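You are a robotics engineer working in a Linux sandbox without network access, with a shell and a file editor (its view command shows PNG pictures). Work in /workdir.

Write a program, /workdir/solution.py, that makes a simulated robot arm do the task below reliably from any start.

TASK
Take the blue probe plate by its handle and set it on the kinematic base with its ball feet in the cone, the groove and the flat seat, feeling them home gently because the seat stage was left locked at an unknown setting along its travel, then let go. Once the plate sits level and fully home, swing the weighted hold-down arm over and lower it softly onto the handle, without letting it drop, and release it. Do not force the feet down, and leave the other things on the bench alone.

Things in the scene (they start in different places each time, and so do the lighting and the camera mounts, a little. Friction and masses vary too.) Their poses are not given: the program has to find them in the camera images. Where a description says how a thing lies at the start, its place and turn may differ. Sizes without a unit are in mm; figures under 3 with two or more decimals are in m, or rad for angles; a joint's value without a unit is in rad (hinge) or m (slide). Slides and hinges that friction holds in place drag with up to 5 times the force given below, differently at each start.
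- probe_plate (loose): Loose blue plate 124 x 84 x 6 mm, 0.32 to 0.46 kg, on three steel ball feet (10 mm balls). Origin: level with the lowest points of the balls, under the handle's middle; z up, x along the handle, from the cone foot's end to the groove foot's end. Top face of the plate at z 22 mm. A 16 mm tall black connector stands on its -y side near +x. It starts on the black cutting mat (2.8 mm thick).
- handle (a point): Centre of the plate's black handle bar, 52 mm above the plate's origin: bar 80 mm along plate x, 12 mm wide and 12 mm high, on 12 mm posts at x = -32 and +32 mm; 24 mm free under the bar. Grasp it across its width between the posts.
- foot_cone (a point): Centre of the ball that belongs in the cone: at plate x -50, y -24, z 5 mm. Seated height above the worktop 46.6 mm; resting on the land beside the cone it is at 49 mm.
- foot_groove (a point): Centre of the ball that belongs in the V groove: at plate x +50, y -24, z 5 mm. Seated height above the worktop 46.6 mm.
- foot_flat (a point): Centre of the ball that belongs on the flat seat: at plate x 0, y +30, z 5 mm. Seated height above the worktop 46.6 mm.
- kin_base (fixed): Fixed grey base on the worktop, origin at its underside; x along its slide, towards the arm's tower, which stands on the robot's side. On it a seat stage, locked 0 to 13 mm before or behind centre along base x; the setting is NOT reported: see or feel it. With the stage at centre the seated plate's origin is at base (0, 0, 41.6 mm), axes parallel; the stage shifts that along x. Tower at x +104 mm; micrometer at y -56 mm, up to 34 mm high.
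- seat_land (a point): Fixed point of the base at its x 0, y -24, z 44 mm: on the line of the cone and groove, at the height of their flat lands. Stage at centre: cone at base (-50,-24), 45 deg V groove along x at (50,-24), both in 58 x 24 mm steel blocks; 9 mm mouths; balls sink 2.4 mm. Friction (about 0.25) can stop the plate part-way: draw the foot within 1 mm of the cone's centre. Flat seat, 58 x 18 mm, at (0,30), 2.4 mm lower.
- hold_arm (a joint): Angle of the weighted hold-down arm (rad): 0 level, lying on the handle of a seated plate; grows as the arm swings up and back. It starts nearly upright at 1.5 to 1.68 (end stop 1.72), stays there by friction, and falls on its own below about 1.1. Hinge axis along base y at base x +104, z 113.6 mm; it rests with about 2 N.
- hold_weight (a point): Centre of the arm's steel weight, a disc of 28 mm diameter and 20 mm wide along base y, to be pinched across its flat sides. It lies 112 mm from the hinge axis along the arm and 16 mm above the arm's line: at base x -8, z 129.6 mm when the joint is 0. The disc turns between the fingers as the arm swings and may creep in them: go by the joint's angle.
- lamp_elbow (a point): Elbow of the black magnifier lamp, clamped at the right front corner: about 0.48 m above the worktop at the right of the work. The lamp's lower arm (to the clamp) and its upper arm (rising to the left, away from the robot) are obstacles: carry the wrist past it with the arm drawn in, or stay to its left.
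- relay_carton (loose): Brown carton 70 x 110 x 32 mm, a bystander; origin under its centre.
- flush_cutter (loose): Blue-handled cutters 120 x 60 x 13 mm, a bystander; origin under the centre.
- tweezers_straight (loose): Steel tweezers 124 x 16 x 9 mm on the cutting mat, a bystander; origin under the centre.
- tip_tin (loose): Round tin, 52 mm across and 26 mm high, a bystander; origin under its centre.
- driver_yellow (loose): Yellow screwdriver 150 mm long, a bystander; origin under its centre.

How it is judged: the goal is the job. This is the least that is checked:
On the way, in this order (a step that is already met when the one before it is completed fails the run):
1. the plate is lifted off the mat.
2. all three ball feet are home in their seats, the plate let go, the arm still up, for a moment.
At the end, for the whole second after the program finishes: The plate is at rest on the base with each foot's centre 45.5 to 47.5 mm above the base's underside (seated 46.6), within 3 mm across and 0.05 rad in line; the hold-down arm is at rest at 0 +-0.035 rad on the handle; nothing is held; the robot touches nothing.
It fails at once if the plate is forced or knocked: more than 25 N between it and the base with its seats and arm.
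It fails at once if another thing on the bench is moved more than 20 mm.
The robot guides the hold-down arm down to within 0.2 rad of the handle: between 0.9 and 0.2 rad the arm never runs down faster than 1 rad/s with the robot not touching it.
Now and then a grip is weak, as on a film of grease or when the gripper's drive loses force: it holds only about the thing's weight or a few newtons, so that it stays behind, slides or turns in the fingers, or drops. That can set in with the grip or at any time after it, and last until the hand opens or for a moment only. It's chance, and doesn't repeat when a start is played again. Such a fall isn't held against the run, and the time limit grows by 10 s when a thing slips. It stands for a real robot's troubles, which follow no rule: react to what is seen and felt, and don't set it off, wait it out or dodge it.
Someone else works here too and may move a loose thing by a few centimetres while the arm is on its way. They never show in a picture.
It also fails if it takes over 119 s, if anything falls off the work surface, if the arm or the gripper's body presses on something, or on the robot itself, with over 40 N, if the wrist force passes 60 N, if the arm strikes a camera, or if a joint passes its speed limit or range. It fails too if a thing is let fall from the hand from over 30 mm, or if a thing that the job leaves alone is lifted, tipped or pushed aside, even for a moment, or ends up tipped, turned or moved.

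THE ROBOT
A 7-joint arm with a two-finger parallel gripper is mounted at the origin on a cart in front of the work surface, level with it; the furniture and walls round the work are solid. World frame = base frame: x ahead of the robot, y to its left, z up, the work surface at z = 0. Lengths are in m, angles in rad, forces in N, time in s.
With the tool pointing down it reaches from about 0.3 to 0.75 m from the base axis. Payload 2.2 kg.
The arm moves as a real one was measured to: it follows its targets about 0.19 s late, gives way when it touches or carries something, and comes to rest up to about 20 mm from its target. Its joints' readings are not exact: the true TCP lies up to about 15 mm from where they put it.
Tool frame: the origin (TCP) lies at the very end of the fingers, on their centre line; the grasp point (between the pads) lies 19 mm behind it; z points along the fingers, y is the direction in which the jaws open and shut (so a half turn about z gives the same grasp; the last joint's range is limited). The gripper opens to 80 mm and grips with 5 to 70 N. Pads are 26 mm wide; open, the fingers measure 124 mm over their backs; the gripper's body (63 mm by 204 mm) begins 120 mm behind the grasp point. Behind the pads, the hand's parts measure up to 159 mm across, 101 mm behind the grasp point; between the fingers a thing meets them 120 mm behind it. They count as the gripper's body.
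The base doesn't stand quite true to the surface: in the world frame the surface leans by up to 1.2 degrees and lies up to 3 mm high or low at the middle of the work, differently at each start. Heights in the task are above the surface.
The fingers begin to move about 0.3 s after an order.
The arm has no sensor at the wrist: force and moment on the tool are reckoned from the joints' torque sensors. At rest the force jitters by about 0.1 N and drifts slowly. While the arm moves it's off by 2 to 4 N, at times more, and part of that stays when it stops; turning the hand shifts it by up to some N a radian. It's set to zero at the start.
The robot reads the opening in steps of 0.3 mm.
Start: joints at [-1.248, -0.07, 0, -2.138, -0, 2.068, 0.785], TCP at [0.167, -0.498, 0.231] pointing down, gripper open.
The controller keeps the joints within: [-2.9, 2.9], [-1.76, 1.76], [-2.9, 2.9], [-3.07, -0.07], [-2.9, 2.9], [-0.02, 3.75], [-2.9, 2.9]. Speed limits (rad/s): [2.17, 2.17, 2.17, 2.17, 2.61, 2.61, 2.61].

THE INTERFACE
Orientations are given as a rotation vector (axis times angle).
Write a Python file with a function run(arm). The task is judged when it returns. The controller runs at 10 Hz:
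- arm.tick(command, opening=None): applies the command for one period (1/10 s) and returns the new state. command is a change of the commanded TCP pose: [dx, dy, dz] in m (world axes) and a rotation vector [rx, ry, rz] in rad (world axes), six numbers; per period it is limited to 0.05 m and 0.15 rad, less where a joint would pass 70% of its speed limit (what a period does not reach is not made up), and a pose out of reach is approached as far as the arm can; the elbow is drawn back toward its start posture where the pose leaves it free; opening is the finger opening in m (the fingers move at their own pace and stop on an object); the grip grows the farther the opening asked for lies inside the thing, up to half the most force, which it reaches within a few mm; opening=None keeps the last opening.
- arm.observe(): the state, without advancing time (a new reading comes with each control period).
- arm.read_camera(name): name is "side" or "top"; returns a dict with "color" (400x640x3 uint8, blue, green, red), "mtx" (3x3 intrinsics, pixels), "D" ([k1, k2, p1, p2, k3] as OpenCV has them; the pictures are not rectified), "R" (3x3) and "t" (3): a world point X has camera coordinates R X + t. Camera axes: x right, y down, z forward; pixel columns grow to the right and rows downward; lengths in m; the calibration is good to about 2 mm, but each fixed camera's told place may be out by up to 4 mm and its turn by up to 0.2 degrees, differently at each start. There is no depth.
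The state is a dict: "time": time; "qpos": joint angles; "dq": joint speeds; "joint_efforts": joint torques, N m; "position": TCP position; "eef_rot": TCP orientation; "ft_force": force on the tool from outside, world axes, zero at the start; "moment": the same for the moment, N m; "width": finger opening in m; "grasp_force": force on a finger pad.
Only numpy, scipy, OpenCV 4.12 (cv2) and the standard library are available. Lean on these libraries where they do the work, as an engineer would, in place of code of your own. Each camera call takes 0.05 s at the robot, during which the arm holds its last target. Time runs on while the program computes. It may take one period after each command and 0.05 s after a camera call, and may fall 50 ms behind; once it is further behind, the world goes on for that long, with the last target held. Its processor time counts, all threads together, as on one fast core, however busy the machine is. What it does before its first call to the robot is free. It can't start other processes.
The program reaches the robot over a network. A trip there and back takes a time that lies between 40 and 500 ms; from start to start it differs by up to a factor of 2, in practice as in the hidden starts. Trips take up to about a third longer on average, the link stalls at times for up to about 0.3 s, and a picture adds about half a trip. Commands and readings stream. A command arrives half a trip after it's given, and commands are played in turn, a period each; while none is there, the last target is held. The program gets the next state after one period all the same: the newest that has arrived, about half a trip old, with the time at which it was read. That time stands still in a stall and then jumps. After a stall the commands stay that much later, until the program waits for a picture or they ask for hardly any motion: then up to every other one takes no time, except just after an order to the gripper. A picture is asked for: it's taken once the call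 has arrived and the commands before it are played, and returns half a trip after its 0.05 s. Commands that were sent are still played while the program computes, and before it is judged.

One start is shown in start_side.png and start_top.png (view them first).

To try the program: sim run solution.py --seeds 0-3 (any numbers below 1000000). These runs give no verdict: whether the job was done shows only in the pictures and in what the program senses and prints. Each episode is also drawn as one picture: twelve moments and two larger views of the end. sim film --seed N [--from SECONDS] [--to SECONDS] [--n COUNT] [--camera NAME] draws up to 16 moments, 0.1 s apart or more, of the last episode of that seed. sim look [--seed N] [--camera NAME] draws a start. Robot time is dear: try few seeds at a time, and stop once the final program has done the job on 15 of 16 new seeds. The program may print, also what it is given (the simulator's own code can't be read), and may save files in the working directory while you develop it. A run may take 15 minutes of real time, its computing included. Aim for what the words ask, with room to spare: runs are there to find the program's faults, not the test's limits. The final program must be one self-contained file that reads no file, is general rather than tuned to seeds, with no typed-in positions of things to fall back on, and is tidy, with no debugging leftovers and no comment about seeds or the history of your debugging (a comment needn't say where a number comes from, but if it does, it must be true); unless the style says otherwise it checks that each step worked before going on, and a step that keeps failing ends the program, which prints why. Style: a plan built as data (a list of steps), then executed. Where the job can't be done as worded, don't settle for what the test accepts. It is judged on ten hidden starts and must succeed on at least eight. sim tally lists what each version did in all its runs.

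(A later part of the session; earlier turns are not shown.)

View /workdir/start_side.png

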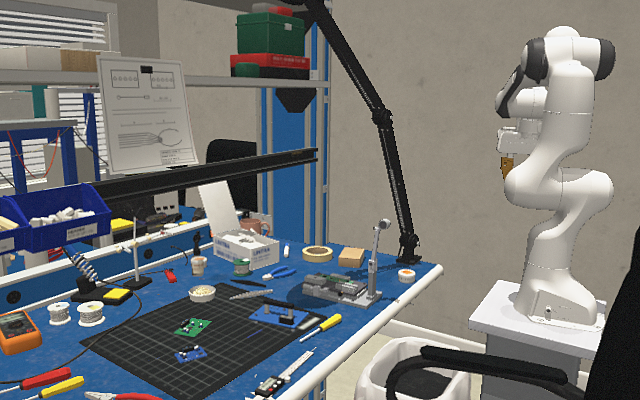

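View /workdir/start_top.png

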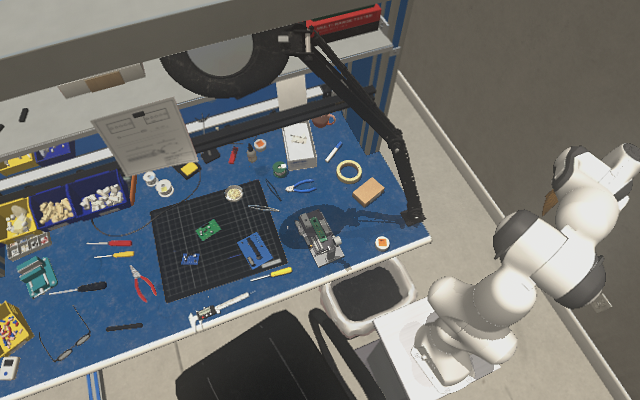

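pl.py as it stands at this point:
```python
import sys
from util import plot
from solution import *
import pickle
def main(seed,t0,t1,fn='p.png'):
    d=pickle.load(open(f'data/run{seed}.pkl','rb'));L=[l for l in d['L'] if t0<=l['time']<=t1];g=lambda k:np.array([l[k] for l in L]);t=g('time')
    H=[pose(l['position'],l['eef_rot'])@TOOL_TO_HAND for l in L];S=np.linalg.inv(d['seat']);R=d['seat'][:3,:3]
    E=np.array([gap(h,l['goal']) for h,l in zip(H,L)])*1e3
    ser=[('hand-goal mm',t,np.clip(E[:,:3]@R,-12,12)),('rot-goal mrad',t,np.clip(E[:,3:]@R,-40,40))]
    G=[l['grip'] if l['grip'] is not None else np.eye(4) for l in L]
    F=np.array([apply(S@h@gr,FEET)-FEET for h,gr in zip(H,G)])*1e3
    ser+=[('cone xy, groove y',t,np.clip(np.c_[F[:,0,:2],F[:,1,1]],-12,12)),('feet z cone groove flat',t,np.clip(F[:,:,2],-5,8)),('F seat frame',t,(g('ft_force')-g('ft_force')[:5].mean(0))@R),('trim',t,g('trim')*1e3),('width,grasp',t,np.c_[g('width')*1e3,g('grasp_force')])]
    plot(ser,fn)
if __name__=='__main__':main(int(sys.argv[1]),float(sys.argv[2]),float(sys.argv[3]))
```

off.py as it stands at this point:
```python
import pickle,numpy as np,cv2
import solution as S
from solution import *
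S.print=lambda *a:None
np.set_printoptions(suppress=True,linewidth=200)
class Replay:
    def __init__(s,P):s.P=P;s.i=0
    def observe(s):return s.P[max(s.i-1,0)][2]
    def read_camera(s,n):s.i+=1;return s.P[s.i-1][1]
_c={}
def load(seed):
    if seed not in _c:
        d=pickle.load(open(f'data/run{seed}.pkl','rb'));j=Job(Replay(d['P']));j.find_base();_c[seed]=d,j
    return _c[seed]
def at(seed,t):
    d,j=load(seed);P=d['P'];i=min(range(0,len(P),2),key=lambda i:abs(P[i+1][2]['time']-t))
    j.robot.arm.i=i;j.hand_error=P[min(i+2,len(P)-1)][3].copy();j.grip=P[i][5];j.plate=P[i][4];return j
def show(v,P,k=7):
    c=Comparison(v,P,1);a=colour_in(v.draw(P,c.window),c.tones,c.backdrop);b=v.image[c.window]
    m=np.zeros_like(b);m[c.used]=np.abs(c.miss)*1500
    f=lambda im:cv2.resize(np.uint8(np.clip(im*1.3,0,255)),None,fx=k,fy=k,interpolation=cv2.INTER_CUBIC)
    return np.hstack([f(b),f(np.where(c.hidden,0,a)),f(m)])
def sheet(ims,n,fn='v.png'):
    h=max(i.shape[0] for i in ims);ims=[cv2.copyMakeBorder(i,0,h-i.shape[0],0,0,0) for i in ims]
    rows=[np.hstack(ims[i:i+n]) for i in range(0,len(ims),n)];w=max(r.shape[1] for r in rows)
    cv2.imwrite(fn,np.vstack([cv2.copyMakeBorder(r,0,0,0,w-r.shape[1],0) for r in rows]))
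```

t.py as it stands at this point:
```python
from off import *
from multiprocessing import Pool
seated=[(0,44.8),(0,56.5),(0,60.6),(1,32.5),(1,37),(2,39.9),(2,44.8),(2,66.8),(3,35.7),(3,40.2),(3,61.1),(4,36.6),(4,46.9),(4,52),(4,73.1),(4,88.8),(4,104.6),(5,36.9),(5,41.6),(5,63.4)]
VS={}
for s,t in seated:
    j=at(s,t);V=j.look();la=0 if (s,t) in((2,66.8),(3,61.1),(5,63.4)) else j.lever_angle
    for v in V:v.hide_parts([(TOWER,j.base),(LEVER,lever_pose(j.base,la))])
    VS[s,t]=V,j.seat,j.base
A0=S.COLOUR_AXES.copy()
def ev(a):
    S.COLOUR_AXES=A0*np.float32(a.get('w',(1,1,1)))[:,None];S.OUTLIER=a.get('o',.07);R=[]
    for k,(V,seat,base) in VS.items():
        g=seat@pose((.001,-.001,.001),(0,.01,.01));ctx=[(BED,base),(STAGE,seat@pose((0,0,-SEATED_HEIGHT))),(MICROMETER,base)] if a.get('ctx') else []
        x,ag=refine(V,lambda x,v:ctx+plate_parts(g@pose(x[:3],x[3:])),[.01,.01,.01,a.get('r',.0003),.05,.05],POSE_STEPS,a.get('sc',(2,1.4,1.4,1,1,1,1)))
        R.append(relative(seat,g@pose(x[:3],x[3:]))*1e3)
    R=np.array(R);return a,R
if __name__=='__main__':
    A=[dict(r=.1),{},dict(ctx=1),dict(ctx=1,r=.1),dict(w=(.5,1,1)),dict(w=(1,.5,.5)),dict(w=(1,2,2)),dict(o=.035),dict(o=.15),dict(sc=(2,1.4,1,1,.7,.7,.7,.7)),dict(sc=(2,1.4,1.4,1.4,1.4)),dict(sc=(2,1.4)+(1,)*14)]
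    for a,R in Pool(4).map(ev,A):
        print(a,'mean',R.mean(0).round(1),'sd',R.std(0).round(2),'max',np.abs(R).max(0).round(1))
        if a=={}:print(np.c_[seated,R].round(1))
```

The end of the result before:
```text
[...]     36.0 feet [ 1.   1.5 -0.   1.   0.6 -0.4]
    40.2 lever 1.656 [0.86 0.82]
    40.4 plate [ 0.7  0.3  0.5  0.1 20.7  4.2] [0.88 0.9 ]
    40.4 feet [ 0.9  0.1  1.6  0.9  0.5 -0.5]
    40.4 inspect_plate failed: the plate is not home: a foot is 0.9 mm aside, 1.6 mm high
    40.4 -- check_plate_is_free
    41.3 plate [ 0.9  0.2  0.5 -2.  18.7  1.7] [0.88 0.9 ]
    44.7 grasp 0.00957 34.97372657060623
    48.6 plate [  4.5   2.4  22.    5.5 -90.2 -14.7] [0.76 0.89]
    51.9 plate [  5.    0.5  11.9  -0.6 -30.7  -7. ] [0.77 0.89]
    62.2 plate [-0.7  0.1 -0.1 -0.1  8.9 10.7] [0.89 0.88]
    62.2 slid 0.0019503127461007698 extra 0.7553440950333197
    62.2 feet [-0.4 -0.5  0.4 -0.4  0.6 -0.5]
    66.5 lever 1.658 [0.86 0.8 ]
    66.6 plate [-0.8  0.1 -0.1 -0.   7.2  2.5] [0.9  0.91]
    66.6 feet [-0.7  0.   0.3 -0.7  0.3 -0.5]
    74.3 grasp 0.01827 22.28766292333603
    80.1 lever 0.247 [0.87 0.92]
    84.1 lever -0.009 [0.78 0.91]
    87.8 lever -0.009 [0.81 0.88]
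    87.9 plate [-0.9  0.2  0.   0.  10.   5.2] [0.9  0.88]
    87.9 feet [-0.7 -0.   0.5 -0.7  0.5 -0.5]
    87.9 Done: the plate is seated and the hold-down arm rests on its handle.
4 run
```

```bash
cd /workdir; grep -E "^seed|base \[|in hand" g.log | tail -32; python3 pl.py 7 22 42; mv p.png p1.png;  python3 pl.py 6 67 84; cat > t.py <<'E'
from off import *
ims=[]
for seed in 6,7,1:
    d,j=load(seed);j.robot.arm.i=0;V=j.photograph();tr=relative(j.base,j.seat)[0]
    ims+=[show(v,base_parts(j.base,tr,j.lever_angle),4) for v in V]
sheet(ims,2)
E
python3 t.py
```

View /workdir/p1.png

View /workdir/p.png

View /workdir/v.png

```text
    23.6 in hand [  1.1   0.4 -36.3  -0.    2.8 -20.3]
    26.6 in hand [  1.   -0.1 -35.8   0.    2.9  -3.9]
    36.8 in hand [  1.2   0.1 -35.5   1.4   5.4  -8.6]
seed 6: stopped at 129.01 s: out of time (129.01 s, 5.28 s of it while the program computed)
    1.8 base [  10.6    0.1   -5.     2.2   13.7  -16.1   11.8   25.8  722.7 -591.9  282.5 -364.5] [0.86 0.87]
    23.9 in hand [ -1.2   1.4 -34.7  -0.  -11.8  -0.8]
    26.8 in hand [ -2.2   1.9 -34.8  -0.1   2.    8.9]
    37.8 in hand [ -5.2   1.2 -31.2  -3.7  39.3  25.1]
    40.3 in hand [ -5.4   1.  -31.6  -0.7  48.6  -1. ]
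    43.6 in hand [ -5.6   2.  -31.8  -0.1  47.3  -5.1]
    54.1 in hand [ -6.2   2.2 -31.5   2.3  51.9   7.1]
    67.6 in hand [ -1.    1.2 -37.7   0.6 -22.4 -13.1]
    71.4 in hand [ -0.8   0.5 -36.9  -0.1 -16.6  -9.3]
    82.7 in hand [ -1.6  -0.2 -36.6  -5.8  -5.6   8.6]
    85.3 in hand [ -1.5   1.6 -37.8   0.1 -17.6 -15.3]
    88.6 in hand [ -1.    0.6 -37.1  -0.1 -15.   -6.6]
    99.9 in hand [ -2.    0.7 -36.6  -1.8  -0.9  17.9]
    113.3 in hand [ -0.8   1.4 -37.8  -0.1 -18.7 -15. ]
    116.6 in hand [ -0.6   1.8 -37.1  -0.  -15.1 -16.5]
    127.6 in hand [ -1.7   1.6 -36.8   1.8   7.5 -11.6]
seed 7: ran (89.34 s, 3.98 s of it while the program computed)
    1.6 base [  -2.8   -0.8   -2.7   12.    -8.9   11.1   -5.2   65.8 -792.5  405.9 -474.9 -638.4] [0.85 0.84]
    22.2 in hand [  5.4  -0.7 -36.   -0.1 -20.2   1.3]
    25.5 in hand [  6.2   1.  -38.   -0.8 -57.7   7.5]
    36.0 in hand [  4.3   1.2 -36.7   0.9 -16.5   5.4]
    48.6 in hand [  2.7   1.1 -39.6   1.5 -85.1 -15.2]
    51.9 in hand [  0.8   1.5 -37.8   1.1 -46.  -22.4]
    62.2 in hand [ -1.1   0.6 -36.4  -2.1  -7.9  -5.8]
seed 1 drawn, picture: /workdir/pics/film_34_1.png
seed 4 drawn, picture: /workdir/pics/film_34_4.png
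seed 6 drawn, picture: /workdir/pics/film_34_6.png
seed 7 drawn, picture: /workdir/pics/film_34_7.png
```

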